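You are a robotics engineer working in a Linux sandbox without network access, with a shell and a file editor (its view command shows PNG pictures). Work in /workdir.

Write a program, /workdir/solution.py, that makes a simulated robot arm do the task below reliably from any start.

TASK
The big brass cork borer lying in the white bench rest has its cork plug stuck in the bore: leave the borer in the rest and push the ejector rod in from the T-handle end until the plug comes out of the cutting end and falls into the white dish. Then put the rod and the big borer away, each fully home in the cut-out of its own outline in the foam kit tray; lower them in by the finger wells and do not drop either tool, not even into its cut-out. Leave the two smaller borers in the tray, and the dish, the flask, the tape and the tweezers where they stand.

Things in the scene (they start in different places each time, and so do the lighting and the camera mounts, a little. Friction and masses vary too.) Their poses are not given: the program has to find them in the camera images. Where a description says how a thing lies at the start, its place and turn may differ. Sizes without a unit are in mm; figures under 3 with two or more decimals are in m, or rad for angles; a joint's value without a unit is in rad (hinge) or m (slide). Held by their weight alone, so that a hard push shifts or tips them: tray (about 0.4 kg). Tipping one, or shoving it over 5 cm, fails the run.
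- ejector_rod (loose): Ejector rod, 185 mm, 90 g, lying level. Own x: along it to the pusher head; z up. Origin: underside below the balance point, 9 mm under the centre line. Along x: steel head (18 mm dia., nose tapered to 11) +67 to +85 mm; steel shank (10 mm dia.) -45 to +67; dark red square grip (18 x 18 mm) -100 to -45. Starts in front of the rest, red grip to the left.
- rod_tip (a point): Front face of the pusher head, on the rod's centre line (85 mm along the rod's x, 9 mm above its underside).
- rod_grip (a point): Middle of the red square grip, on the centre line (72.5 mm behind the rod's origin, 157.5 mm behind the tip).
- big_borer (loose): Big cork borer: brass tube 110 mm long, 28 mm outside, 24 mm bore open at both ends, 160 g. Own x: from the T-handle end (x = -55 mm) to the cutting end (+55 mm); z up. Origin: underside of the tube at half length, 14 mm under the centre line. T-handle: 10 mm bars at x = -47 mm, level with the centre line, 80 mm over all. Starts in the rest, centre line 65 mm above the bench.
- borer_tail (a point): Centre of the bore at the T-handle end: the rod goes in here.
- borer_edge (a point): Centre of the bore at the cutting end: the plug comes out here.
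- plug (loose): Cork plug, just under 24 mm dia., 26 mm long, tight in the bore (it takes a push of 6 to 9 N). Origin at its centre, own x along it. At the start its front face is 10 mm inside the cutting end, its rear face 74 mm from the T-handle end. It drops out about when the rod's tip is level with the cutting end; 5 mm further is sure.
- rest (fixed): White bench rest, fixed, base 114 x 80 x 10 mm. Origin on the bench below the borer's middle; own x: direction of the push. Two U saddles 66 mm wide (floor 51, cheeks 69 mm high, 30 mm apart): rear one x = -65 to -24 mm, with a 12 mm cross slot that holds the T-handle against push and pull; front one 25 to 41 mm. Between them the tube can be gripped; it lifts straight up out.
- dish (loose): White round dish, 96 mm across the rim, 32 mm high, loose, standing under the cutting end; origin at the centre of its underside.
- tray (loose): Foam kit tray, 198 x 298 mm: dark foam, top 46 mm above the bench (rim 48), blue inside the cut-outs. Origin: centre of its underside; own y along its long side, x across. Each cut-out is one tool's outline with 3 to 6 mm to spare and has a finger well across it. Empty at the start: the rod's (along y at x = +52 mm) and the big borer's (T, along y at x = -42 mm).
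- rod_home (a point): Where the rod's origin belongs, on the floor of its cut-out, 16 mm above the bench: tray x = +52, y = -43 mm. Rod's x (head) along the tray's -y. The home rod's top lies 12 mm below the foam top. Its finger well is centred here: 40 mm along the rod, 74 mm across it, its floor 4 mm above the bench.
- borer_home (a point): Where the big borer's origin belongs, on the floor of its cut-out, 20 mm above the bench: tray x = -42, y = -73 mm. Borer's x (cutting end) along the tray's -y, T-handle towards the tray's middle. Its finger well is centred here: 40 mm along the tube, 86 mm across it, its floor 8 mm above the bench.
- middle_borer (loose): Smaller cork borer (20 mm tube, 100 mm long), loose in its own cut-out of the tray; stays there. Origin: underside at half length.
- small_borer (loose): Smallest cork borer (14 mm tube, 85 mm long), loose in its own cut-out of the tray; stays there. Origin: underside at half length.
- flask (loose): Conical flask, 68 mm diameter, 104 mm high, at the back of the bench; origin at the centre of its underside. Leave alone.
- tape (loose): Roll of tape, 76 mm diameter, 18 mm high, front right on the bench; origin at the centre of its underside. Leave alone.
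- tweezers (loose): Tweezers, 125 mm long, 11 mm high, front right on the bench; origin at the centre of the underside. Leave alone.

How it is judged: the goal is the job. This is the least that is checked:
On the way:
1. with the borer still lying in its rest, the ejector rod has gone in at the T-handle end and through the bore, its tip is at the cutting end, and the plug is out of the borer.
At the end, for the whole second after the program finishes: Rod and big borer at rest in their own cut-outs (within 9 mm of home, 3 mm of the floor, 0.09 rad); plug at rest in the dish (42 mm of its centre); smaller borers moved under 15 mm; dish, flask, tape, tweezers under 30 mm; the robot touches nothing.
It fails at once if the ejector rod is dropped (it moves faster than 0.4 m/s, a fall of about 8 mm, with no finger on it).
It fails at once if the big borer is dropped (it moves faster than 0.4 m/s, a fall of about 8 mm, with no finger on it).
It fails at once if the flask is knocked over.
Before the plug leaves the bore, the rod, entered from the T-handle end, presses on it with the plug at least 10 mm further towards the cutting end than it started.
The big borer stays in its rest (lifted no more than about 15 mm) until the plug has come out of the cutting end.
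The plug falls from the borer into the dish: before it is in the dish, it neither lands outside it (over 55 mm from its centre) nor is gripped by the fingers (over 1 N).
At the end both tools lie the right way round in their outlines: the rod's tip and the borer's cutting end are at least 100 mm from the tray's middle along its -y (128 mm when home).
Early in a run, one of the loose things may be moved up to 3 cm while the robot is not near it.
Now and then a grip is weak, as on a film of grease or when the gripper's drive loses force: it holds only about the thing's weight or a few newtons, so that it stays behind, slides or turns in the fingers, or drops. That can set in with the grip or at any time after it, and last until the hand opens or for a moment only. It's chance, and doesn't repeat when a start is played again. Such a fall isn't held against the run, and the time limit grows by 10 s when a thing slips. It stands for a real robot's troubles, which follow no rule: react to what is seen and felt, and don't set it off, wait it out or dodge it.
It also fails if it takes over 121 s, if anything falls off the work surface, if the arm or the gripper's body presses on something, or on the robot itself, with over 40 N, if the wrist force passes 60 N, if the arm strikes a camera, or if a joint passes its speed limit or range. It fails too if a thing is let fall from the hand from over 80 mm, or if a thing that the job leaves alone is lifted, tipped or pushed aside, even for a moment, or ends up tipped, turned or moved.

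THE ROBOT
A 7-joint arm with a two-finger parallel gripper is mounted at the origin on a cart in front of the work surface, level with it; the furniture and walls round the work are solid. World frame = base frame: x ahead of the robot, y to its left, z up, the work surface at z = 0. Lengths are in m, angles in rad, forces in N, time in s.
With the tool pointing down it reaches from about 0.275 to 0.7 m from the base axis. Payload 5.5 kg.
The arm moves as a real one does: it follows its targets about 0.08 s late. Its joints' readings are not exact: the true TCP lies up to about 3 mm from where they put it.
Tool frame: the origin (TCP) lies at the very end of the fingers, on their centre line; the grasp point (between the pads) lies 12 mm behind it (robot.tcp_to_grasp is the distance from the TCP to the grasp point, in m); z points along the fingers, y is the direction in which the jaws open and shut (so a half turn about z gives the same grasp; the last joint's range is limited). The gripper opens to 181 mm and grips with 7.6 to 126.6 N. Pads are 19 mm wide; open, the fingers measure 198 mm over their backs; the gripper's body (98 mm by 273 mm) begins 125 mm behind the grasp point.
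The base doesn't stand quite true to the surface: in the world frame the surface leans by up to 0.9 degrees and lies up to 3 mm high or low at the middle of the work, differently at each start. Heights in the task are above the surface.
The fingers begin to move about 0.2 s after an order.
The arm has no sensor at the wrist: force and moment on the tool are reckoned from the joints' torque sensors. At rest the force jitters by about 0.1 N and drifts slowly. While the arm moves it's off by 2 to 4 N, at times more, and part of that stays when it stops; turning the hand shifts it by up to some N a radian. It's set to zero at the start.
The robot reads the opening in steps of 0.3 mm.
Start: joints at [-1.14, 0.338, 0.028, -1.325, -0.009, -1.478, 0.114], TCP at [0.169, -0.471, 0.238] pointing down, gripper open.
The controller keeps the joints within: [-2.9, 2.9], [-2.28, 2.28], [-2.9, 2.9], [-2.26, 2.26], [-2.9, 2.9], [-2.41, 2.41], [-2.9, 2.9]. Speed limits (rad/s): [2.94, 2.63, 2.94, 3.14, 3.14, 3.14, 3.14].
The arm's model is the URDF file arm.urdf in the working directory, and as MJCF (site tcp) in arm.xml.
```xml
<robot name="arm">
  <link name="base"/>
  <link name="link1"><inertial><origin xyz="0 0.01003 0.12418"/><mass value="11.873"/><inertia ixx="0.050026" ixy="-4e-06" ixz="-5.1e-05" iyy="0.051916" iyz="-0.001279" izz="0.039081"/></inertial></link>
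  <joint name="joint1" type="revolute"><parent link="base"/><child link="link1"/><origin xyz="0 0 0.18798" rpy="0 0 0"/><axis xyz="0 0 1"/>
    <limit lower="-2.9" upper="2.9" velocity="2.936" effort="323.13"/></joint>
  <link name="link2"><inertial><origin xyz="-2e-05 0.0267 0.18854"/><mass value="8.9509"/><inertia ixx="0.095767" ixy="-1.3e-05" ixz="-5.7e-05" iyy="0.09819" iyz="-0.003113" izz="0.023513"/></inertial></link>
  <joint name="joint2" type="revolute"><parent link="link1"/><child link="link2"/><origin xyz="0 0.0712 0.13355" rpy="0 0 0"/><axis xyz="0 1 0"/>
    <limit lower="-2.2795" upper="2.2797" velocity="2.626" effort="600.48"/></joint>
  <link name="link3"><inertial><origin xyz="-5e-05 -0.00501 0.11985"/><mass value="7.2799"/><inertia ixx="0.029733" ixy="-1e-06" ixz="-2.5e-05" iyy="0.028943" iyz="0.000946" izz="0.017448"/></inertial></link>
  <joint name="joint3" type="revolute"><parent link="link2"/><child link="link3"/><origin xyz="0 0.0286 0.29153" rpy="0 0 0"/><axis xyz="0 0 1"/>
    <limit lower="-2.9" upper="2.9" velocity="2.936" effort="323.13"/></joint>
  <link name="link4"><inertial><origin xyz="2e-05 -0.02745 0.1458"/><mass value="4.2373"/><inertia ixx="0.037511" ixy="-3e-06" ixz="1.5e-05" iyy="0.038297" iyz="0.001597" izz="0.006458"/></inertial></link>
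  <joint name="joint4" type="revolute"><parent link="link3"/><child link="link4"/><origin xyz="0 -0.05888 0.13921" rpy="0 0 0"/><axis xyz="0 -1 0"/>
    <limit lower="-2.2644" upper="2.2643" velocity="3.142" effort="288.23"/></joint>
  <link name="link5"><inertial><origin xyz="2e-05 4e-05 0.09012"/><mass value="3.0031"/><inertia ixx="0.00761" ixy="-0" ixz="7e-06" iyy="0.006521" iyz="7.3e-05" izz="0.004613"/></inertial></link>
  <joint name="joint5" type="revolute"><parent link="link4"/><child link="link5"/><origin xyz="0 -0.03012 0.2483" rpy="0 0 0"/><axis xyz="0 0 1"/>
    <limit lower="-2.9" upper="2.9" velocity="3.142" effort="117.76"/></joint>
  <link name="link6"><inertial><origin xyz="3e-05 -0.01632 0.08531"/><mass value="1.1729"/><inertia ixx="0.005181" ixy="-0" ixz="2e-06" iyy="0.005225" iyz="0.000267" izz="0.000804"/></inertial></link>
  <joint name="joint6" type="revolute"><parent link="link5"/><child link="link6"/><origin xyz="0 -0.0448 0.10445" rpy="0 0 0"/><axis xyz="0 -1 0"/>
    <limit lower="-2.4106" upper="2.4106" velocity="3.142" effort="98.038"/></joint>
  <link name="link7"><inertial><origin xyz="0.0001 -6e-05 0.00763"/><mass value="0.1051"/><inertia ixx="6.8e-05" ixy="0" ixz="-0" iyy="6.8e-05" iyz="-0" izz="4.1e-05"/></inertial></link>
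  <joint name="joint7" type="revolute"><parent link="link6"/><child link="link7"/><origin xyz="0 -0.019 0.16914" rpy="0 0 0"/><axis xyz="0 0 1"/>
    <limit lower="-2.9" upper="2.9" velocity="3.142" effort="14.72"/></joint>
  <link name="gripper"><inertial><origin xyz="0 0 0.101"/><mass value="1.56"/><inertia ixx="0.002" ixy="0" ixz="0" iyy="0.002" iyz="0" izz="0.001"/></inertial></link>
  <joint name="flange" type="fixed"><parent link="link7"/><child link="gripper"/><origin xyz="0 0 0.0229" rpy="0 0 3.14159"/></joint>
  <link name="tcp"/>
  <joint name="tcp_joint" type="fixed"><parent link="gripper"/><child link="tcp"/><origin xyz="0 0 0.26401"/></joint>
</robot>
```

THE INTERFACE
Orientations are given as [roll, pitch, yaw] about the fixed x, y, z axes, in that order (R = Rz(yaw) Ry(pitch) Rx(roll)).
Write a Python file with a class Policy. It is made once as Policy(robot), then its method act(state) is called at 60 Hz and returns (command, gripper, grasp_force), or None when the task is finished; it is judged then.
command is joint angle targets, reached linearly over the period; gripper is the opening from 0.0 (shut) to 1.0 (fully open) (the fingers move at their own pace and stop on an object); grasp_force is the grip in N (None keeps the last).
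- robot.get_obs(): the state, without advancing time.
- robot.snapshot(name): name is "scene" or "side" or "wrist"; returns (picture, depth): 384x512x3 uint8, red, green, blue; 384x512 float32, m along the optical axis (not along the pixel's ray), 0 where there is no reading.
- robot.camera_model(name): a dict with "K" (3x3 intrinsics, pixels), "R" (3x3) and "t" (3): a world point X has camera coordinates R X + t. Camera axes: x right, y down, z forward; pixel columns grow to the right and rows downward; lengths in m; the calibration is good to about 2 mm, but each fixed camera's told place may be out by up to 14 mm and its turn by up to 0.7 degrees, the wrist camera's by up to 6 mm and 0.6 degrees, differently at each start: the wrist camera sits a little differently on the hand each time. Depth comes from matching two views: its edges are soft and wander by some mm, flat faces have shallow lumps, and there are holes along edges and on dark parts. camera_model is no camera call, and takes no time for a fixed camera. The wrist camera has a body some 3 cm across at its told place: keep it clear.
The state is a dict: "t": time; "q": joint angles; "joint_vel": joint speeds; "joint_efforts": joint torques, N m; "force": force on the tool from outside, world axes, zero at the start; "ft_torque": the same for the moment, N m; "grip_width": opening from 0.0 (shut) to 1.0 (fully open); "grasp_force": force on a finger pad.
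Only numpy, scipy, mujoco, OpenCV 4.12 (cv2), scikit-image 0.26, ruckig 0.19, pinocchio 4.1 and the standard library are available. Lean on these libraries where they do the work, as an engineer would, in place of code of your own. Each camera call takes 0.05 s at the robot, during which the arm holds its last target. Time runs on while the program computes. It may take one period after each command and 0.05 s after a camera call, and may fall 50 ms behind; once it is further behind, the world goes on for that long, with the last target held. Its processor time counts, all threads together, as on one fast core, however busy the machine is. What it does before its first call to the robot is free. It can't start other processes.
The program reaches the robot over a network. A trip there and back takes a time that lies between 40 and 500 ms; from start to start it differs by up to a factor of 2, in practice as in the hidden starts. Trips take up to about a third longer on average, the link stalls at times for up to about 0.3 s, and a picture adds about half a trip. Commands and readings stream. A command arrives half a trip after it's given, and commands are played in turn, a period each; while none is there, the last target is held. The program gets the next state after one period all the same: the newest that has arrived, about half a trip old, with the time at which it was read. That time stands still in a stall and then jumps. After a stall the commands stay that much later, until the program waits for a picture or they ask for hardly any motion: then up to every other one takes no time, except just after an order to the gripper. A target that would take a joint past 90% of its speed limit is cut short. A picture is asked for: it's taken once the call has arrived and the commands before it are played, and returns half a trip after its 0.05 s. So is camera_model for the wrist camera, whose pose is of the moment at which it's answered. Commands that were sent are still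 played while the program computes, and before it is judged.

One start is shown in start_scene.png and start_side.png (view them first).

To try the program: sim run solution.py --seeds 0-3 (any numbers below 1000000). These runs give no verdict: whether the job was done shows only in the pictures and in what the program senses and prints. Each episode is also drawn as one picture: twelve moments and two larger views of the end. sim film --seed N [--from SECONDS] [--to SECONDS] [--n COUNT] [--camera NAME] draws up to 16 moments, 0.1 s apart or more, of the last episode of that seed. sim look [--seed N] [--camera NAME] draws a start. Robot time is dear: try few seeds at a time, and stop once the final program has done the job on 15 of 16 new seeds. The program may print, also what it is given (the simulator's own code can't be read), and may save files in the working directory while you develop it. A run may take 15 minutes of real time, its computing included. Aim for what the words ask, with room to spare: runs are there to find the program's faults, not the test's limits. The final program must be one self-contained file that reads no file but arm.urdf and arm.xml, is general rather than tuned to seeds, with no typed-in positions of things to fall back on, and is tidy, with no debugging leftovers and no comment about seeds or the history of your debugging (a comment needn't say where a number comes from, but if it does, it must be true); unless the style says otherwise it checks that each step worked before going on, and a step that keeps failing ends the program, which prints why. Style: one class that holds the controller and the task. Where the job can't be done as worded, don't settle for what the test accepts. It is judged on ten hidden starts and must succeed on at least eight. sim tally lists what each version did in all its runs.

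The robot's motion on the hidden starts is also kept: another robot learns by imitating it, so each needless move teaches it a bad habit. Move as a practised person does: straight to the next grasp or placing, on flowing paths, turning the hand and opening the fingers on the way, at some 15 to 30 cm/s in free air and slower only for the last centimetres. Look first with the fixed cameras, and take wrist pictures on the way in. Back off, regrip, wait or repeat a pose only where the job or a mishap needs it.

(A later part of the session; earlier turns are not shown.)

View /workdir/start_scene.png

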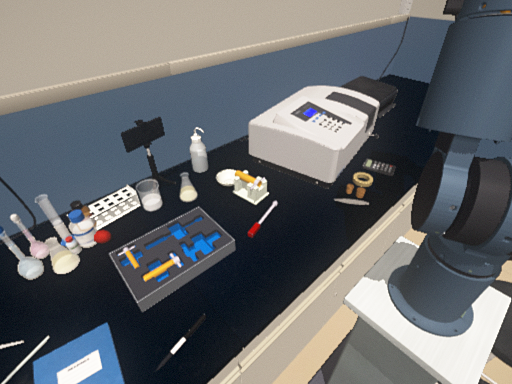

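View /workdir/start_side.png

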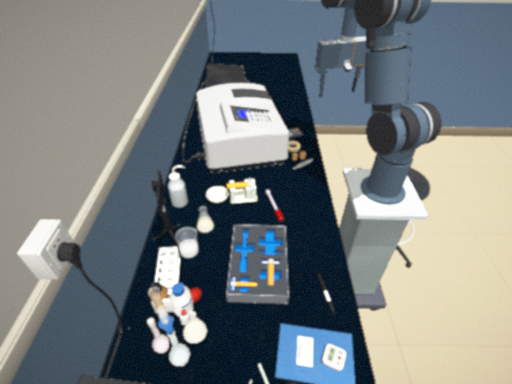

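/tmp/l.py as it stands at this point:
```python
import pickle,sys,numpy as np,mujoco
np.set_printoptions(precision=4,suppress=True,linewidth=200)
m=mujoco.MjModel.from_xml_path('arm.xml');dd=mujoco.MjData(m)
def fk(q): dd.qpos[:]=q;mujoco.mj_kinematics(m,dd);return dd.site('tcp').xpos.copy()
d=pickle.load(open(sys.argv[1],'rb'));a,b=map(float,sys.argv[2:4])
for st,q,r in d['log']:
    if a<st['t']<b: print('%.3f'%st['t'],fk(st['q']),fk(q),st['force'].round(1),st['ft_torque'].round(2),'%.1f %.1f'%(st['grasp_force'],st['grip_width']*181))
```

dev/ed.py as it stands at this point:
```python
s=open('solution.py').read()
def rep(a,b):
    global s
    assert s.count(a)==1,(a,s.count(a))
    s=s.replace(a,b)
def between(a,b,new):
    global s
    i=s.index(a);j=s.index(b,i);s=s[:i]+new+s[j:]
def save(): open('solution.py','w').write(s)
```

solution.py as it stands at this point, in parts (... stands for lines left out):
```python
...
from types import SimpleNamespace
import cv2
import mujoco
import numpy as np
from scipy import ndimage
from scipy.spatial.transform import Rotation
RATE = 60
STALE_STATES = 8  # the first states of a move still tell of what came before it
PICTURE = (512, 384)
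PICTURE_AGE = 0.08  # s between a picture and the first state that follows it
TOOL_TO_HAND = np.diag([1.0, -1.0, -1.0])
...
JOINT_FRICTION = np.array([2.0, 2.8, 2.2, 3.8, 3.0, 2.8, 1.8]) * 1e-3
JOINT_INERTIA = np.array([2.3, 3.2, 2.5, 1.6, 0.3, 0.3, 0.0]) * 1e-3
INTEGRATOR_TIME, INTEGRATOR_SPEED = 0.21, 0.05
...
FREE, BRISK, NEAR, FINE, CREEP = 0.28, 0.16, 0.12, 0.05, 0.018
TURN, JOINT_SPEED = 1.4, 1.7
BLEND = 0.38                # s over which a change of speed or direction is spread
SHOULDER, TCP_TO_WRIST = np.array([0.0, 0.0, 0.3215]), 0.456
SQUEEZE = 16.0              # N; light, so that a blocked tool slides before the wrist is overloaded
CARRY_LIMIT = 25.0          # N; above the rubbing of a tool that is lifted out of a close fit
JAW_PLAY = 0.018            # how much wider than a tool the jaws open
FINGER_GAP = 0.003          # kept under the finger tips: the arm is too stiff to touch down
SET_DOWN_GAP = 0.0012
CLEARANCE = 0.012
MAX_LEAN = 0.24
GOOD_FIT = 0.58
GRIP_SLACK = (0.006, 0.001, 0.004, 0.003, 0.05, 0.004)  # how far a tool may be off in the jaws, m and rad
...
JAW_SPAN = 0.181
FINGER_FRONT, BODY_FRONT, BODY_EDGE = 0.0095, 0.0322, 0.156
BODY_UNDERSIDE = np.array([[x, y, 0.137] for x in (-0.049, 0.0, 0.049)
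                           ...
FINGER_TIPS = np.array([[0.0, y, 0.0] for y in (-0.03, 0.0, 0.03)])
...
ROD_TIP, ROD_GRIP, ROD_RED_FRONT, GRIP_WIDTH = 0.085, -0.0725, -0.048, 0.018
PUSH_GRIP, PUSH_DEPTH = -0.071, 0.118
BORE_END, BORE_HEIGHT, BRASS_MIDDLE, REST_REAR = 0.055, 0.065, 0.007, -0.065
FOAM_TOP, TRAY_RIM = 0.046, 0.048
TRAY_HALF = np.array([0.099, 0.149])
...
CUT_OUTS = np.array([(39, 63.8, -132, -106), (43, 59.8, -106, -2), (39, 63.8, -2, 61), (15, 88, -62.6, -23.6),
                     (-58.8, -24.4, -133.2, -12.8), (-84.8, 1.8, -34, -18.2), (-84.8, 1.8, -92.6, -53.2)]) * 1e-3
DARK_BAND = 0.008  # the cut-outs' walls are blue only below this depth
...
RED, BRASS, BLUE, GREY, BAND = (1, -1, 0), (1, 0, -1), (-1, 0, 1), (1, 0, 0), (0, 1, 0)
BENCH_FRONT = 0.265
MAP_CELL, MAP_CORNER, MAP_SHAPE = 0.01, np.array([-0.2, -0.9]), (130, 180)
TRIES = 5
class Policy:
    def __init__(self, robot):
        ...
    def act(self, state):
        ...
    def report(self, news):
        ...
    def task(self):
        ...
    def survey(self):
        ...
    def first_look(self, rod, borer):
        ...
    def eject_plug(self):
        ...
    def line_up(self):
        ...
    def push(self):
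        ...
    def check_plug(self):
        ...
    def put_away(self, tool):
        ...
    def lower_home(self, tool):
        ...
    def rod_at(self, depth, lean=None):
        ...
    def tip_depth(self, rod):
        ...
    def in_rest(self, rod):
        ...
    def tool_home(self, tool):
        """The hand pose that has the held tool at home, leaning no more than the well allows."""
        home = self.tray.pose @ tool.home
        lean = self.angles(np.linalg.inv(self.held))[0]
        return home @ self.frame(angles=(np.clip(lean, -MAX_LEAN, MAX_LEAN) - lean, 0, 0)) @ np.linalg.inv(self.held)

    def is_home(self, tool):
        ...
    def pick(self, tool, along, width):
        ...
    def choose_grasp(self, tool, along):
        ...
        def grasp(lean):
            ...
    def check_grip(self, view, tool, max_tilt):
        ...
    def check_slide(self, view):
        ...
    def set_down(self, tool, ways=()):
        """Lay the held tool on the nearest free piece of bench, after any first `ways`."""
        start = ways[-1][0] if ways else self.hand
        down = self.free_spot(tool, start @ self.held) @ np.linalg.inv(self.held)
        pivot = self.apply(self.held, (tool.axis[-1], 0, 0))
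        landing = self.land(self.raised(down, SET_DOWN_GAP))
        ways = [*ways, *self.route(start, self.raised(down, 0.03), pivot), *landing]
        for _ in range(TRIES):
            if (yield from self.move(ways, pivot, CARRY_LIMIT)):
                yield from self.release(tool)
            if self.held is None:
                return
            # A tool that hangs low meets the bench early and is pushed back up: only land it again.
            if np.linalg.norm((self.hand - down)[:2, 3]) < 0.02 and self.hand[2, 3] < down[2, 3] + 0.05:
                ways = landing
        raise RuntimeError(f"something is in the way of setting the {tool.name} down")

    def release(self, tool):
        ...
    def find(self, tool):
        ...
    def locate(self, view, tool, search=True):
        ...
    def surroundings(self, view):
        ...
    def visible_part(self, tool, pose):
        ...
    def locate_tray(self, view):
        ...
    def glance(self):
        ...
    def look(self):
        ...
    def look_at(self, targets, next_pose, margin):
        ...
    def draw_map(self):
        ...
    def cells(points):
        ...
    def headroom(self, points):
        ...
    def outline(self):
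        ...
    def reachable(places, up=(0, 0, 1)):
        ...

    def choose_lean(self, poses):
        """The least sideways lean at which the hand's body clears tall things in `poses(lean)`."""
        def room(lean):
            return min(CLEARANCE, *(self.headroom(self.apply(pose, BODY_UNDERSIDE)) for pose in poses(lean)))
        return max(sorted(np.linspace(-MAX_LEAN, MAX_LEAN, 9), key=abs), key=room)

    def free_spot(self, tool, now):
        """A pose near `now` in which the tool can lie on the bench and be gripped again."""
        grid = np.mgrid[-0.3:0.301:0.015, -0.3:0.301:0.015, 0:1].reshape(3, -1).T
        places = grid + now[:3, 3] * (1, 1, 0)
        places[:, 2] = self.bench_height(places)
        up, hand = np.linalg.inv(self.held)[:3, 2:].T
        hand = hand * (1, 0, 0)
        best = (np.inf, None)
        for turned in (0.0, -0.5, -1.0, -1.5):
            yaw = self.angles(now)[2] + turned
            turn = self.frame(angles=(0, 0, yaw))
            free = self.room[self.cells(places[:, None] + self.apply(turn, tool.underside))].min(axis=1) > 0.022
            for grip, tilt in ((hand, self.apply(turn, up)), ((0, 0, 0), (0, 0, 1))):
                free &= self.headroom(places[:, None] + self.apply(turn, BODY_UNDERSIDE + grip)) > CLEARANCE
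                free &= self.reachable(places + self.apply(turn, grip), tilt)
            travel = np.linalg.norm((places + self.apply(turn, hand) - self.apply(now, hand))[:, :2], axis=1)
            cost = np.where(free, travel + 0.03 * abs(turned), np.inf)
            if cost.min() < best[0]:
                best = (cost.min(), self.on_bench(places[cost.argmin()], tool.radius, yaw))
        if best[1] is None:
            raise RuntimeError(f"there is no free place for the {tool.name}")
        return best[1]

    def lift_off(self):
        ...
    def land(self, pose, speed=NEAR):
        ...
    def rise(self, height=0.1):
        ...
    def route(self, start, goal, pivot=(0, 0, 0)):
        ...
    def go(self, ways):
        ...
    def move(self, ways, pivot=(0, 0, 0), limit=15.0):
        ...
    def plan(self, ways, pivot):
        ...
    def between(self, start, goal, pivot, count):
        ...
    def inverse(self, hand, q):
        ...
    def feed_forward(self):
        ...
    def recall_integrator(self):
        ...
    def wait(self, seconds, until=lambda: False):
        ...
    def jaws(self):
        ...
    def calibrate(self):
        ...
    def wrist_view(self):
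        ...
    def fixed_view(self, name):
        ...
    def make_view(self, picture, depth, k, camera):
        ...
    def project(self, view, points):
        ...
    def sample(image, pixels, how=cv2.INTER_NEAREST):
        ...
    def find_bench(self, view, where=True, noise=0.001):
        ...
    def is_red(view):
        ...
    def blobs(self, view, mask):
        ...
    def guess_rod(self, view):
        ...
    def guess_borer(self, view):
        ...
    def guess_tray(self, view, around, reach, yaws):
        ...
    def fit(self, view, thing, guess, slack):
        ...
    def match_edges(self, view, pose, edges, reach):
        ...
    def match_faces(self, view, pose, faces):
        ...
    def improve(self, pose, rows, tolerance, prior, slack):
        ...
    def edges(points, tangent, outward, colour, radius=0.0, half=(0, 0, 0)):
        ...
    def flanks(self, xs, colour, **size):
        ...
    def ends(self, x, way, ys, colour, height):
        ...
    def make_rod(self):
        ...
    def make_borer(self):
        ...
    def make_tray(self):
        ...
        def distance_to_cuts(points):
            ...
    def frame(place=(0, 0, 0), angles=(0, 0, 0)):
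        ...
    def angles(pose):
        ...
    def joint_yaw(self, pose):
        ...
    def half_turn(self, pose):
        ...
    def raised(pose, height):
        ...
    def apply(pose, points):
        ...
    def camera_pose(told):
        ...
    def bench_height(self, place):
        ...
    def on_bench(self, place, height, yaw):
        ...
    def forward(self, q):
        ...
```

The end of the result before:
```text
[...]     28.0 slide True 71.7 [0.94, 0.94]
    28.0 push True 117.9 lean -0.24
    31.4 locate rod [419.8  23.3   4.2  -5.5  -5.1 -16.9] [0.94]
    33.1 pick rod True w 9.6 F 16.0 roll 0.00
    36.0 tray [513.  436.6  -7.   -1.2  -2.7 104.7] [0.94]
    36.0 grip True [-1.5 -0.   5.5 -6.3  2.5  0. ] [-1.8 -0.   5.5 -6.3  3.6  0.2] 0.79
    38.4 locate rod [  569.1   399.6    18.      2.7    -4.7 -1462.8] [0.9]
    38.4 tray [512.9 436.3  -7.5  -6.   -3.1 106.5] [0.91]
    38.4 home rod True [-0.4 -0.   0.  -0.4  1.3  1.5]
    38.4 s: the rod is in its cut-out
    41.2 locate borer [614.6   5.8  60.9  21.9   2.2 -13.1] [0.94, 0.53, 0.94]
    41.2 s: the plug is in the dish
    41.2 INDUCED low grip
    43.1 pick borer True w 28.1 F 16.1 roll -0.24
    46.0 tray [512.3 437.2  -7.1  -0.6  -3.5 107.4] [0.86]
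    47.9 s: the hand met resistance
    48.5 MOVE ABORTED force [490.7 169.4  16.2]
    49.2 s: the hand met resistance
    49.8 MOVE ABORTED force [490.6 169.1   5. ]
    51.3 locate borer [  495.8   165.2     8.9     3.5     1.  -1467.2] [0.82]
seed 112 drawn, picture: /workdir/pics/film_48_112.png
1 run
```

```bash
cd /workdir && f=$(ls dev/r_*.pkl); python /tmp/l.py $f 16.5 18.6 | awk 'NR%4==0'; echo; python /tmp/l.py $f 47.2 52 | awk 'NR%3==0'; sim film --seed 112 --from 47.3 --to 51.8 --n 16 --camera wrist
```

```text
16.558 [0.4003 0.007  0.0534] [0.4267 0.007  0.054 ] [-2.5 -2.3 -0.8] [0.37 0.3  0.09] 16.0 18.0
16.625 [0.403  0.0072 0.0541] [0.4327 0.007  0.0541] [-2.1 -2.4 -0.4] [0.38 0.22 0.09] 16.0 18.0
16.692 [0.4075 0.0077 0.0546] [0.4387 0.0069 0.0541] [-1.5  0.4 -1.4] [ 0.58 -0.01 -0.2 ] 16.0 18.0
16.758 [0.4116 0.0076 0.0545] [0.4447 0.0068 0.0541] [-1.7 -1.  -0.3] [ 0.39  0.19 -0.06] 16.0 18.0
16.817 [0.4149 0.0073 0.0541] [0.4507 0.0068 0.0541] [-0.9 -0.9 -0.3] [ 0.37  0.22 -0.  ] 16.0 18.0
16.892 [0.4198 0.0072 0.0537] [0.4566 0.0067 0.0542] [-1.  -0.2  0. ] [ 0.35  0.28 -0.06] 16.0 18.0
16.958 [0.4252 0.0071 0.0537] [0.4621 0.0066 0.0542] [-2.3 -1.7 -0.9] [ 0.41  0.18 -0.01] 16.0 18.0
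17.025 [0.4313 0.0071 0.0539] [0.4666 0.0065 0.0542] [-2.2 -0.5  0.1] [ 0.33  0.29 -0.18] 16.0 18.0
17.092 [0.4374 0.0071 0.054 ] [0.4703 0.0065 0.0542] [-0.9 -1.3  0.3] [0.31 0.25 0.04] 16.0 18.0
17.117 [0.4397 0.007  0.054 ] [0.4737 0.0065 0.0543] [-1.9 -1.  -0.2] [ 0.35  0.22 -0.07] 16.0 18.0
17.225 [0.4493 0.0068 0.054 ] [0.477  0.0064 0.0543] [-1.2 -1.3 -1.1] [0.44 0.09 0.01] 16.0 18.0
17.292 [0.4552 0.0067 0.054 ] [0.4803 0.0064 0.0543] [-1.2 -0.7 -0.2] [ 0.35  0.2  -0.02] 16.0 18.0
17.358 [0.4607 0.0067 0.0541] [0.4837 0.0063 0.0543] [-2.2 -0.3 -1.1] [ 0.49  0.07 -0.22] 16.0 18.0
17.417 [0.465  0.0067 0.0542] [0.487  0.0063 0.0543] [-2.  -0.7 -1.5] [ 0.52  0.02 -0.14] 16.0 18.0
17.475 [0.4686 0.0066 0.0542] [0.4903 0.0063 0.0543] [-0.6 -1.3 -1.4] [ 0.5  -0.02  0.1 ] 16.0 18.0
17.558 [0.473  0.0065 0.0541] [0.4937 0.0062 0.0544] [-1.4 -1.5 -0.9] [0.43 0.1  0.04] 16.0 18.0
17.625 [0.4764 0.0065 0.0541] [0.497  0.0062 0.0544] [-2.  -1.  -0.7] [ 0.42  0.15 -0.1 ] 16.0 18.0
17.700 [0.4801 0.0065 0.0543] [0.5003 0.0061 0.0544] [-0.6 -1.  -0.5] [0.42 0.14 0.03] 16.0 18.0
17.758 [0.4831 0.0066 0.0544] [0.5037 0.0061 0.0544] [-0.9 -1.1 -0. ] [0.36 0.19 0.04] 16.0 18.0
17.825 [0.4866 0.0066 0.0545] [0.507  0.006  0.0544] [-2.  -1.4 -0.8] [ 0.41  0.15 -0.02] 16.0 18.0
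17.900 [0.4903 0.0065 0.0544] [0.5103 0.006  0.0544] [-1.3 -1.7 -0.8] [0.46 0.35 0.  ] 16.0 18.0
17.958 [0.4926 0.0063 0.0543] [0.5137 0.006  0.0545] [-5.3 -1.2 -0.7] [ 0.57  1.22 -0.13] 16.0 18.0
18.017 [0.4952 0.0062 0.0542] [0.5169 0.0059 0.0545] [-5.4 -1.  -0.6] [ 0.58  1.25 -0.1 ] 16.0 18.0
18.092 [0.4991 0.0062 0.0541] [0.5193 0.0059 0.0545] [-5.4 -0.9 -0.8] [ 0.56  1.23 -0.17] 16.0 18.0
18.158 [0.5027 0.0062 0.0542] [0.5205 0.0059 0.0545] [-6.3 -1.3 -1. ] [ 0.55  1.21 -0.2 ] 16.0 18.0
18.225 [0.5062 0.0062 0.0543] [0.5208 0.0059 0.0545] [-5.6 -1.1 -0.8] [ 0.54  1.23 -0.2 ] 16.0 18.0
18.292 [0.5097 0.0062 0.0543] [0.5209 0.0059 0.0545] [-7.  -0.8 -1.8] [ 0.63  1.17 -0.39] 16.0 18.0
18.358 [0.5131 0.0061 0.0544] [0.5209 0.0059 0.0545] [-6.1 -0.7 -2. ] [ 0.69  1.09 -0.3 ] 16.0 18.0

47.250 [0.4847 0.2473 0.069 ] [0.49   0.1804 0.039 ] [-0.1 -0.4 -1.1] [ 0.06 -0.48  0.04] 16.0 28.1
47.283 [0.4855 0.2382 0.0672] [0.4904 0.1743 0.0302] [-0.6 -0.  -0.5] [ 0.17 -0.37  0.06] 16.0 28.1
47.350 [0.4861 0.2226 0.0641] [0.4906 0.1708 0.0225] [-0.6 -2.9  0.1] [-0.01 -0.29  0.24] 16.0 28.1
47.392 [0.4869 0.2154 0.0617] [0.4907 0.1694 0.0162] [-0.4  1.1  0.3] [ 0.18 -0.43 -0.04] 16.0 28.1
47.458 [0.4883 0.2023 0.055 ] [0.4907 0.1691 0.0115] [-0.3 -0.9 -1.5] [ 0.07 -0.41  0.1 ] 16.0 28.1
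47.508 [0.489  0.1921 0.0482] [0.4907 0.1691 0.0078] [-0.6 -1.4 -0.4] [ 0.05 -0.31  0.15] 16.0 28.1
47.550 [0.4897 0.1848 0.0421] [0.4906 0.1691 0.0051] [-0.4 -2.3 -0.3] [ 0.04 -0.29  0.14] 16.0 28.1
47.600 [0.4906 0.1781 0.0347] [0.4906 0.1691 0.003 ] [ 0.  -1.9 -2. ] [-0.16 -0.55  0.1 ] 16.0 28.1
47.650 [0.4912 0.1739 0.0277] [0.4906 0.1691 0.0015] [ 0.  -2.9 -1.2] [-0.06 -0.48  0.29] 16.0 28.1
47.683 [0.4914 0.1721 0.0234] [0.4906 0.1691 0.0003] [ 0.3 -2.2 -0.6] [ 0.03 -0.43  0.19] 16.0 28.1
47.750 [0.4908 0.1704 0.0153] [ 0.4906  0.1691 -0.0006] [ 1.8 -0.6 -1.2] [ 0.07 -0.51 -0.18] 16.0 28.1
47.792 [0.49   0.17   0.0108] [ 0.4906  0.1691 -0.0013] [ 0.7 -0.2 -1. ] [ 0.25 -0.39 -0.03] 16.0 28.1
47.850 [0.4887 0.1695 0.0058] [ 0.4906  0.1691 -0.0016] [-7.5  3.2 32.6] [ 0.68  4.64 -0.44] 16.0 28.1
47.900 [0.4869 0.1687 0.0034] [0.4906 0.1691 0.001 ] [-7.4 -0.7 27.7] [ 0.08  3.92 -0.15] 16.0 27.9
47.958 [0.4868 0.1686 0.0019] [0.4907 0.1691 0.0073] [-9.4 -2.  35.9] [-0.54  5.13  0.07] 16.0 27.9
48.000 [0.4872 0.1688 0.0015] [0.4907 0.1694 0.0162] [-8.9 -3.  36.5] [-0.85  4.97  0.21] 16.0 27.9
48.042 [0.4878 0.169  0.0012] [0.4907 0.1694 0.0162] [-9.6 -3.4 35.9] [-0.95  4.91  0.31] 16.0 27.9
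48.100 [0.4884 0.1692 0.001 ] [0.4907 0.1694 0.0162] [-9.2 -3.7 36.8] [-0.91  4.95  0.32] 16.0 27.9
48.150 [0.4888 0.1694 0.0012] [0.4907 0.1694 0.0162] [-1.3 -1.3  5.3] [0.09 0.49 0.25] 16.0 27.9
48.200 [0.4903 0.1688 0.0028] [0.4907 0.1694 0.0162] [ 0.8 -1.8 -4.6] [-0.02 -0.74  0.18] 16.0 27.9
48.250 [0.4912 0.1686 0.0091] [0.4907 0.1694 0.0162] [ 1.  -2.3  1.6] [-0.14 -0.48  0.06] 16.0 27.9
48.300 [0.4913 0.1691 0.0148] [0.4907 0.1694 0.0162] [ 0.3 -1.   0.4] [-0.09 -0.58  0.11] 16.0 27.9
48.333 [0.4916 0.1696 0.0169] [0.4907 0.1694 0.0162] [ 0.3 -0.4 -1.7] [-0.1  -0.58 -0.03] 16.0 27.9
48.400 [0.4921 0.17   0.0179] [0.4907 0.1694 0.0162] [ 0.7 -0.4 -1.3] [ 0.05 -0.58  0.05] 16.0 27.9
48.450 [0.492  0.1699 0.018 ] [0.4907 0.1694 0.0162] [ 0.4 -0.5 -1.5] [ 0.05 -0.53  0.04] 16.0 27.9
48.500 [0.492  0.1699 0.018 ] [0.4907 0.1694 0.0162] [ 0.6 -0.6 -1.6] [ 0.07 -0.52  0.04] 16.0 27.9
48.550 [0.492  0.1699 0.018 ] [0.4907 0.1694 0.0162] [ 0.6 -0.7 -1.2] [ 0.07 -0.5   0.06] 16.0 27.9
48.600 [0.492  0.1699 0.018 ] [0.4907 0.1694 0.0156] [ 0.4 -0.7 -1.5] [ 0.07 -0.5   0.06] 16.0 27.9
48.642 [0.492  0.1699 0.018 ] [0.4907 0.1693 0.014 ] [ 0.5 -0.8 -1.2] [ 0.07 -0.49  0.06] 16.0 27.9
48.692 [0.492  0.1699 0.018 ] [0.4907 0.1692 0.0115] [ 0.5 -0.7 -1.1] [ 0.07 -0.48  0.08] 16.0 27.9
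48.758 [0.492  0.1699 0.018 ] [0.4907 0.1692 0.0086] [ 0.3 -0.8 -1.1] [ 0.09 -0.47  0.06] 16.0 27.9
48.800 [0.4919 0.1699 0.0179] [0.4907 0.1691 0.0058] [ 0.2 -1.  -0.3] [ 0.1  -0.47  0.14] 16.0 27.9
48.850 [0.4916 0.1698 0.0172] [0.4906 0.1691 0.0036] [-0.4 -1.2  0.1] [ 0.11 -0.3   0.12] 16.0 27.9
48.900 [0.4919 0.1699 0.0159] [0.4906 0.1691 0.0019] [ 0.1 -1.2  0.8] [ 0.23 -0.3   0.15] 16.0 27.9
48.950 [0.4923 0.17   0.0137] [0.4906 0.1691 0.0007] [ 0.6 -0.3  1.1] [ 0.3  -0.29 -0.02] 16.0 27.9
49.000 [0.4922 0.1699 0.0109] [ 0.4906  0.1691 -0.0003] [ 0.6 -0.9  0.4] [ 0.26 -0.32  0.03] 16.0 27.9
49.058 [0.4918 0.1697 0.0075] [ 0.4906  0.1691 -0.0011] [-0.5 -0.3 -0.4] [ 0.23 -0.33  0.09] 16.0 27.9
49.092 [0.4915 0.1696 0.0056] [ 0.4906  0.1691 -0.0016] [ 0.  -0.4  0.7] [ 0.34 -0.2   0.07] 16.0 27.9
49.150 [0.4912 0.1694 0.0028] [ 0.4906  0.1691 -0.0019] [-0.5 -0.3 -0.3] [ 0.27 -0.29  0.13] 16.0 27.9
49.200 [0.491  0.1693 0.001 ] [ 0.4906  0.1691 -0.002 ] [ 3.1  1.5 23.9] [0.61 0.75 0.02] 16.0 27.9
49.233 [0.4909 0.1692 0.0005] [ 0.4906  0.1691 -0.0003] [ 4.2 -0.  32.5] [0.33 1.08 0.06] 16.0 27.9
49.300 [0.4909 0.1692 0.0002] [0.4906 0.1691 0.005 ] [-0.6 -1.5 34.8] [-0.22  2.56  0.12] 16.0 27.9
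49.358 [0.4909 0.1692 0.0001] [0.4906 0.1691 0.005 ] [-1.9 -1.6 37.2] [-0.26  3.15  0.11] 16.0 27.9
49.400 [0.4909 0.1692 0.0001] [0.4906 0.1691 0.005 ] [-2.3 -1.7 38.9] [-0.26  3.33  0.11] 16.0 27.9
49.458 [0.4909 0.1692 0.0002] [0.4906 0.1691 0.005 ] [-4.2 -3.4 25.5] [-0.6   2.83  0.24] 16.0 27.9
49.492 [0.4913 0.1694 0.0006] [0.4906 0.1691 0.005 ] [ 1.2 -1.1 -2.7] [ 0.09 -0.71  0.17] 16.0 27.9
49.550 [0.4906 0.1692 0.0021] [0.4906 0.1691 0.005 ] [ 1.7 -0.5 -2.1] [-0.01 -0.7  -0.04] 16.0 27.9
49.600 [0.4889 0.1685 0.0026] [0.4906 0.1691 0.005 ] [ 0.5 -0.9 -1.3] [ 0.03 -0.44 -0.08] 16.0 27.9
49.650 [0.4884 0.1683 0.0029] [0.4906 0.1691 0.005 ] [ 0.7 -0.5 -1.2] [ 0.09 -0.4  -0.1 ] 16.0 27.9
49.692 [0.4887 0.1685 0.0031] [0.4906 0.1691 0.005 ] [ 0.7 -0.1 -0.7] [ 0.13 -0.46 -0.05] 16.0 27.9
49.733 [0.4891 0.1686 0.0032] [0.4906 0.1691 0.005 ] [ 0.4  0.  -1.1] [ 0.13 -0.5  -0.01] 16.0 27.9
49.808 [0.4896 0.1688 0.0035] [0.4906 0.1691 0.005 ] [-0.1 -1.1 -1.3] [ 0.07 -0.5   0.17] 16.0 27.9
49.842 [0.4897 0.1689 0.0037] [0.4906 0.1691 0.005 ] [-0.2 -0.7 -1.8] [ 0.04 -0.53  0.13] 16.0 27.9
49.883 [0.4899 0.169  0.004 ] [0.4906 0.1691 0.0053] [-0.4 -0.8 -1.4] [ 0.05 -0.51  0.16] 16.0 27.9
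49.950 [0.4902 0.1691 0.0044] [0.4906 0.1691 0.006 ] [-0.5 -0.7 -2.2] [-0.04 -0.6   0.15] 16.0 27.9
50.008 [0.4904 0.1691 0.0047] [0.4906 0.1691 0.0066] [-0.4 -1.1 -2.6] [-0.1  -0.66  0.22] 16.0 27.9
50.050 [0.4905 0.1692 0.0048] [0.4906 0.1691 0.0066] [-0.8 -1.1 -2.5] [-0.1  -0.64  0.24] 16.0 27.9
50.100 [0.4905 0.1692 0.0049] [0.4906 0.1691 0.0055] [-0.9 -1.2 -3.1] [-0.11 -0.65  0.26] 16.0 27.9
50.142 [0.4906 0.1692 0.005 ] [0.4906 0.1691 0.0038] [-0.  -0.6 -2.7] [-0.02 -0.73  0.21] 16.0 27.9
50.208 [0.4902 0.1688 0.0056] [0.4906 0.1691 0.0021] [-0.4 -1.3 -2.6] [-0.1  -0.62  0.14] 16.0 27.9
50.250 [0.4903 0.1687 0.006 ] [0.4906 0.1691 0.0008] [-0.1 -1.7 -1.5] [-0.09 -0.58  0.21] 16.0 27.9
50.308 [0.4903 0.1686 0.006 ] [ 0.4906  0.1691 -0.0002] [ 0.4 -1.9 -2.1] [-0.13 -0.68  0.23] 16.0 27.9
50.350 [0.4905 0.1686 0.006 ] [ 0.4906  0.1691 -0.001 ] [-0.9 -2.  -2.4] [-0.22 -0.61  0.26] 16.0 27.9
50.400 [0.4918 0.1691 0.0054] [ 0.4906  0.1691 -0.0015] [-0.4 -1.2 -2.5] [-0.1  -0.63  0.2 ] 16.0 27.9
50.442 [0.4932 0.1696 0.0046] [ 0.4906  0.1691 -0.0019] [ 0.1 -1.2 -1.8] [-0.   -0.61  0.19] 16.0 27.9
50.492 [0.4939 0.1699 0.0033] [ 0.4906  0.1691 -0.002 ] [-0.1 -0.7 -1.1] [ 0.07 -0.57  0.21] 16.0 27.9
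50.550 [0.4932 0.1696 0.0014] [ 0.4906  0.1691 -0.002 ] [ 0.2 -0.2 -1.3] [ 0.1  -0.49  0.02] 16.0 27.9
50.600 [0.4925 0.1693 0.0001] [ 0.4906  0.1691 -0.002 ] [ 6.7  4.2 31.9] [ 0.95  0.4  -0.41] 16.0 27.9
50.650 [ 0.4924  0.1692 -0.0003] [ 0.4906  0.1691 -0.002 ] [ 6.3  3.5 43.6] [ 0.63  1.05 -0.32] 20.7 27.9
50.708 [ 0.4924  0.1692 -0.0003] [ 0.4906  0.1691 -0.002 ] [ 6.5  4.  45. ] [ 0.77  1.09 -0.35] 21.0 27.9
50.750 [ 0.4924  0.1692 -0.0003] [ 0.4906  0.1691 -0.002 ] [ 6.6  4.  45.1] [ 0.76  1.09 -0.35] 21.0 27.9
50.808 [ 0.4924  0.1692 -0.0003] [ 0.4906  0.1691 -0.002 ] [ 6.6  4.2 45.1] [ 0.75  1.08 -0.34] 21.0 27.9
50.858 [ 0.4924  0.1692 -0.0003] [ 0.4906  0.1691 -0.002 ] [ 6.7  4.  45.1] [ 0.74  1.08 -0.34] 21.0 27.9
50.900 [ 0.4924  0.1692 -0.0003] [ 0.4906  0.1691 -0.002 ] [ 6.5  4.  45.1] [ 0.75  1.08 -0.35] 21.0 27.9
50.950 [ 0.4924  0.1692 -0.0003] [ 0.4906  0.1691 -0.002 ] [ 6.6  4.  45.1] [ 0.75  1.08 -0.34] 21.0 27.9
picture: /workdir/pics/part_11_112.png
```

```bash
cd /workdir && python - <<'E'
import sys;sys.path.insert(0,'dev')
from ed import *
rep('''        home = self.tray.pose @ tool.home
        lean = self.angles(np.linalg.inv(self.held))[0]
        return home @ self.frame(angles=(np.clip(lean, -MAX_LEAN, MAX_LEAN) - lean, 0, 0)) @ np.linalg.inv(self.held)
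''','''        return self.tray.pose @ tool.home @ self.hand_on_tool(MAX_LEAN)

    def hand_on_tool(self, max_lean):
        """The hand's pose in the held tool's frame, rolled about its axis to lean `max_lean` at most."""
        roll, pitch, yaw = self.angles(self.held)
        return np.linalg.inv(self.frame(self.held[:3, 3], (np.clip(roll, -max_lean, max_lean), pitch, yaw)))
''')
rep('''        down = self.free_spot(tool, start @ self.held) @ np.linalg.inv(self.held)
''','''        grip = self.hand_on_tool(0.0)  # a leaning hand would put one finger on the bench
        down = self.free_spot(tool, start @ self.held, grip) @ grip
''')
rep('''        landing = self.land(self.raised(down, SET_DOWN_GAP))
        ways = [*ways, *self.route(start, self.raised(down, 0.03), pivot), *landing]
        for _ in range(TRIES):
            if (yield from self.move(ways, pivot, CARRY_LIMIT)):
''','''        ways = [*ways, *self.route(start, self.raised(down, 0.03), pivot)]
        for gap in SET_DOWN_GAP + np.array([0.0, 0.002, 0.004]):
            if (yield from self.move(ways + self.land(self.raised(down, gap)), pivot, CARRY_LIMIT)):
''')
rep('''                ways = landing
''','''                ways = []
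''')
rep('''    def free_spot(self, tool, now):
        """A pose near `now` in which the tool can lie on the bench and be gripped again."""
''','''    def free_spot(self, tool, now, grip):
        """A pose near `now` in which the tool can be laid down with this grip and be gripped again."""
''')
rep('''        up, hand = np.linalg.inv(self.held)[:3, 2:].T
        hand = hand * (1, 0, 0)
''','''        up, hand = grip[:3, 2], grip[:3, 3] * (1, 0, 0)
''')
rep('''            for grip, tilt in ((hand,''','''            for spot, tilt in ((hand,''')
rep('''BODY_UNDERSIDE + grip))''','''BODY_UNDERSIDE + spot))''')
rep('''self.apply(turn, grip), tilt)''','''self.apply(turn, spot), tilt)''')
save()
E
sed -n '/def set_down/,/def release/p;/def free_spot/,/def lift_off/p' solution.py
mv dev/r_*.pkl dev/old/;python dev/mk.py /tmp/x.py; sim run dev/run.py --seeds 112
```

```text
    def set_down(self, tool, ways=()):
        """Lay the held tool on the nearest free piece of bench, after any first `ways`."""
        start = ways[-1][0] if ways else self.hand
        grip = self.hand_on_tool(0.0)  # a leaning hand would put one finger on the bench
        down = self.free_spot(tool, start @ self.held, grip) @ grip
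        pivot = self.apply(self.held, (tool.axis[-1], 0, 0))
        ways = [*ways, *self.route(start, self.raised(down, 0.03), pivot)]
        for gap in SET_DOWN_GAP + np.array([0.0, 0.002, 0.004]):
            if (yield from self.move(ways + self.land(self.raised(down, gap)), pivot, CARRY_LIMIT)):
                yield from self.release(tool)
            if self.held is None:
                return
            # A tool that hangs low meets the bench early and is pushed back up: only land it again.
            if np.linalg.norm((self.hand - down)[:2, 3]) < 0.02 and self.hand[2, 3] < down[2, 3] + 0.05:
                ways = []
        raise RuntimeError(f"something is in the way of setting the {tool.name} down")

    def release(self, tool):
    def free_spot(self, tool, now, grip):
        """A pose near `now` in which the tool can be laid down with this grip and be gripped again."""
        grid = np.mgrid[-0.3:0.301:0.015, -0.3:0.301:0.015, 0:1].reshape(3, -1).T
        places = grid + now[:3, 3] * (1, 1, 0)
        places[:, 2] = self.bench_height(places)
        up, hand = grip[:3, 2], grip[:3, 3] * (1, 0, 0)
        best = (np.inf, None)
        for turned in (0.0, -0.5, -1.0, -1.5):
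            yaw = self.angles(now)[2] + turned
            turn = self.frame(angles=(0, 0, yaw))
            free = self.room[self.cells(places[:, None] + self.apply(turn, tool.underside))].min(axis=1) > 0.022
            for spot, tilt in ((hand, self.apply(turn, up)), ((0, 0, 0), (0, 0, 1))):
                free &= self.headroom(places[:, None] + self.apply(turn, BODY_UNDERSIDE + spot)) > CLEARANCE
                free &= self.reachable(places + self.apply(turn, spot), tilt)
            travel = np.linalg.norm((places + self.apply(turn, hand) - self.apply(now, hand))[:, :2], axis=1)
            cost = np.where(free, travel + 0.03 * abs(turned), np.inf)
            if cost.min() < best[0]:
                best = (cost.min(), self.on_bench(places[cost.argmin()], tool.radius, yaw))
        if best[1] is None:
            raise RuntimeError(f"there is no free place for the {tool.name}")
        return best[1]

    def lift_off(self):
seed 112: ran (61.22 s, 2.48 s of it while the program computed)
  peaks (forces smoothed over 0.04 s; joint_speed as a share of its limit): {'wrist_N': 34.47, 'joint_speed': 0.54}
  printed:
    dev/r_22409538835.pkl
    4.4 locate rod [  467.8   107.6     3.6     0.     -3.1 -1550. ] [0.68, 0.68]
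    4.4 locate borer [613.9   6.   60.7  -1.6  -1.5  -3.6] [0.45, 0.53, 0.99]
    6.0 locate rod [  467.6   109.      3.3     0.1    -3.8 -1555.6] [0.79]
    6.0 INDUCED low grip
    7.6 pick rod True w 17.8 F 16.0 roll -0.00
    10.8 s: the hand met resistance
    11.4 MOVE ABORTED force [351.1  21.8   7.7]
    12.9 locate rod [425.4  21.6   4.2  -3.4  -4.   -8. ] [0.82]
    14.1 pick rod True w 18.0 F 16.7 roll -0.00
    15.7 grip True [71.3  0.   6.4  0.  -0.9  0. ] [71.3  0.1  6.3 -0.   0.7  0.2] 0.70
    18.9 slide True 54.9 [0.38, 0.88]
    18.9 push False 101.6 lean -0.24
    22.0 locate rod [419.   21.9   4.2  -5.6  -5.6  -3.2] [0.97]
    23.5 pick rod True w 18.0 F 16.7 roll 0.00
    24.9 grip True [71.1 -0.   6.6  0.  -0.2  0. ] [71.8 -0.1  6.4 -0.   2.4 -0.7] 0.95
    28.1 slide True 71.9 [0.95, 0.95]
    28.1 push True 118.1 lean -0.24
    31.5 locate rod [419.4  21.6   4.   -5.4  -4.1  -9.5] [0.97]
    33.2 pick rod True w 9.6 F 10.0 roll 0.00
    36.0 tray [513.  436.4  -7.4  -4.3  -3.3 104.5] [0.93]
    36.0 grip True [-0.5 -0.   5.8 -6.1  1.2  0. ] [-0.5 -0.   5.8 -6.1  2.   0. ] 0.79
    38.5 locate rod [  569.    399.5    18.      3.3    -4.5 -1463.9] [0.9]
    38.5 tray [512.9 436.3  -7.5  -6.5  -2.5 106. ] [0.91]
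    38.5 home rod True [-0.3 -0.1  0.1  0.8  2.   0.8]
    38.5 s: the rod is in its cut-out
    41.2 locate borer [614.3   5.5  61.   18.8  -2.1  -9.8] [0.92, 0.53, 0.92]
    41.2 s: the plug is in the dish
    41.2 INDUCED low grip
    43.2 pick borer True w 28.1 F 15.7 roll -0.24
    46.0 tray [512.4 437.2  -7.3  -4.3  -4.9 108.1] [0.86]
    47.9 s: the hand met resistance
    48.6 MOVE ABORTED force [493.3 169.1  13.8]
    49.3 s: the hand met resistance
    49.9 MOVE ABORTED force [493.3 169.1   6.4]
    51.4 locate borer [  494.    165.      8.6   262.9     2.5 -1480. ] [0.83]
    52.7 pick borer True w 27.9 F 16.0 roll 0.00
    54.9 tray [512.2 437.2  -7.   -0.7  -1.4 107. ] [0.84]
    54.9 grip True [  4.6   0.   10.4 263.6   0.5   0. ] [  3.9   0.1  10.2 263.6   0.5   0.7] 0.88
    57.1 locate borer [  476.1   359.9    27.     25.     -0.5 -1451.1] [0.85]
    57.1 tray [512.5 436.9  -7.1  -2.   -2.2 105.9] [0.72, 0.72]
    57.1 home borer True [-0.2 -2.3  0.  22.8  1.5 13.8]
    57.1 s: the borer is in its cut-out
    58.0 DONE
    59.4 home rod True [ 0.1  0.5 -0.2  1.6  1.9  8.2]
    59.4 home borer True [ 1.1 -3.4 -0.2  3.4  1.6  5.5]
    59.4 END
seed 112 drawn, picture: /workdir/pics/film_49_112.png
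1 run
```

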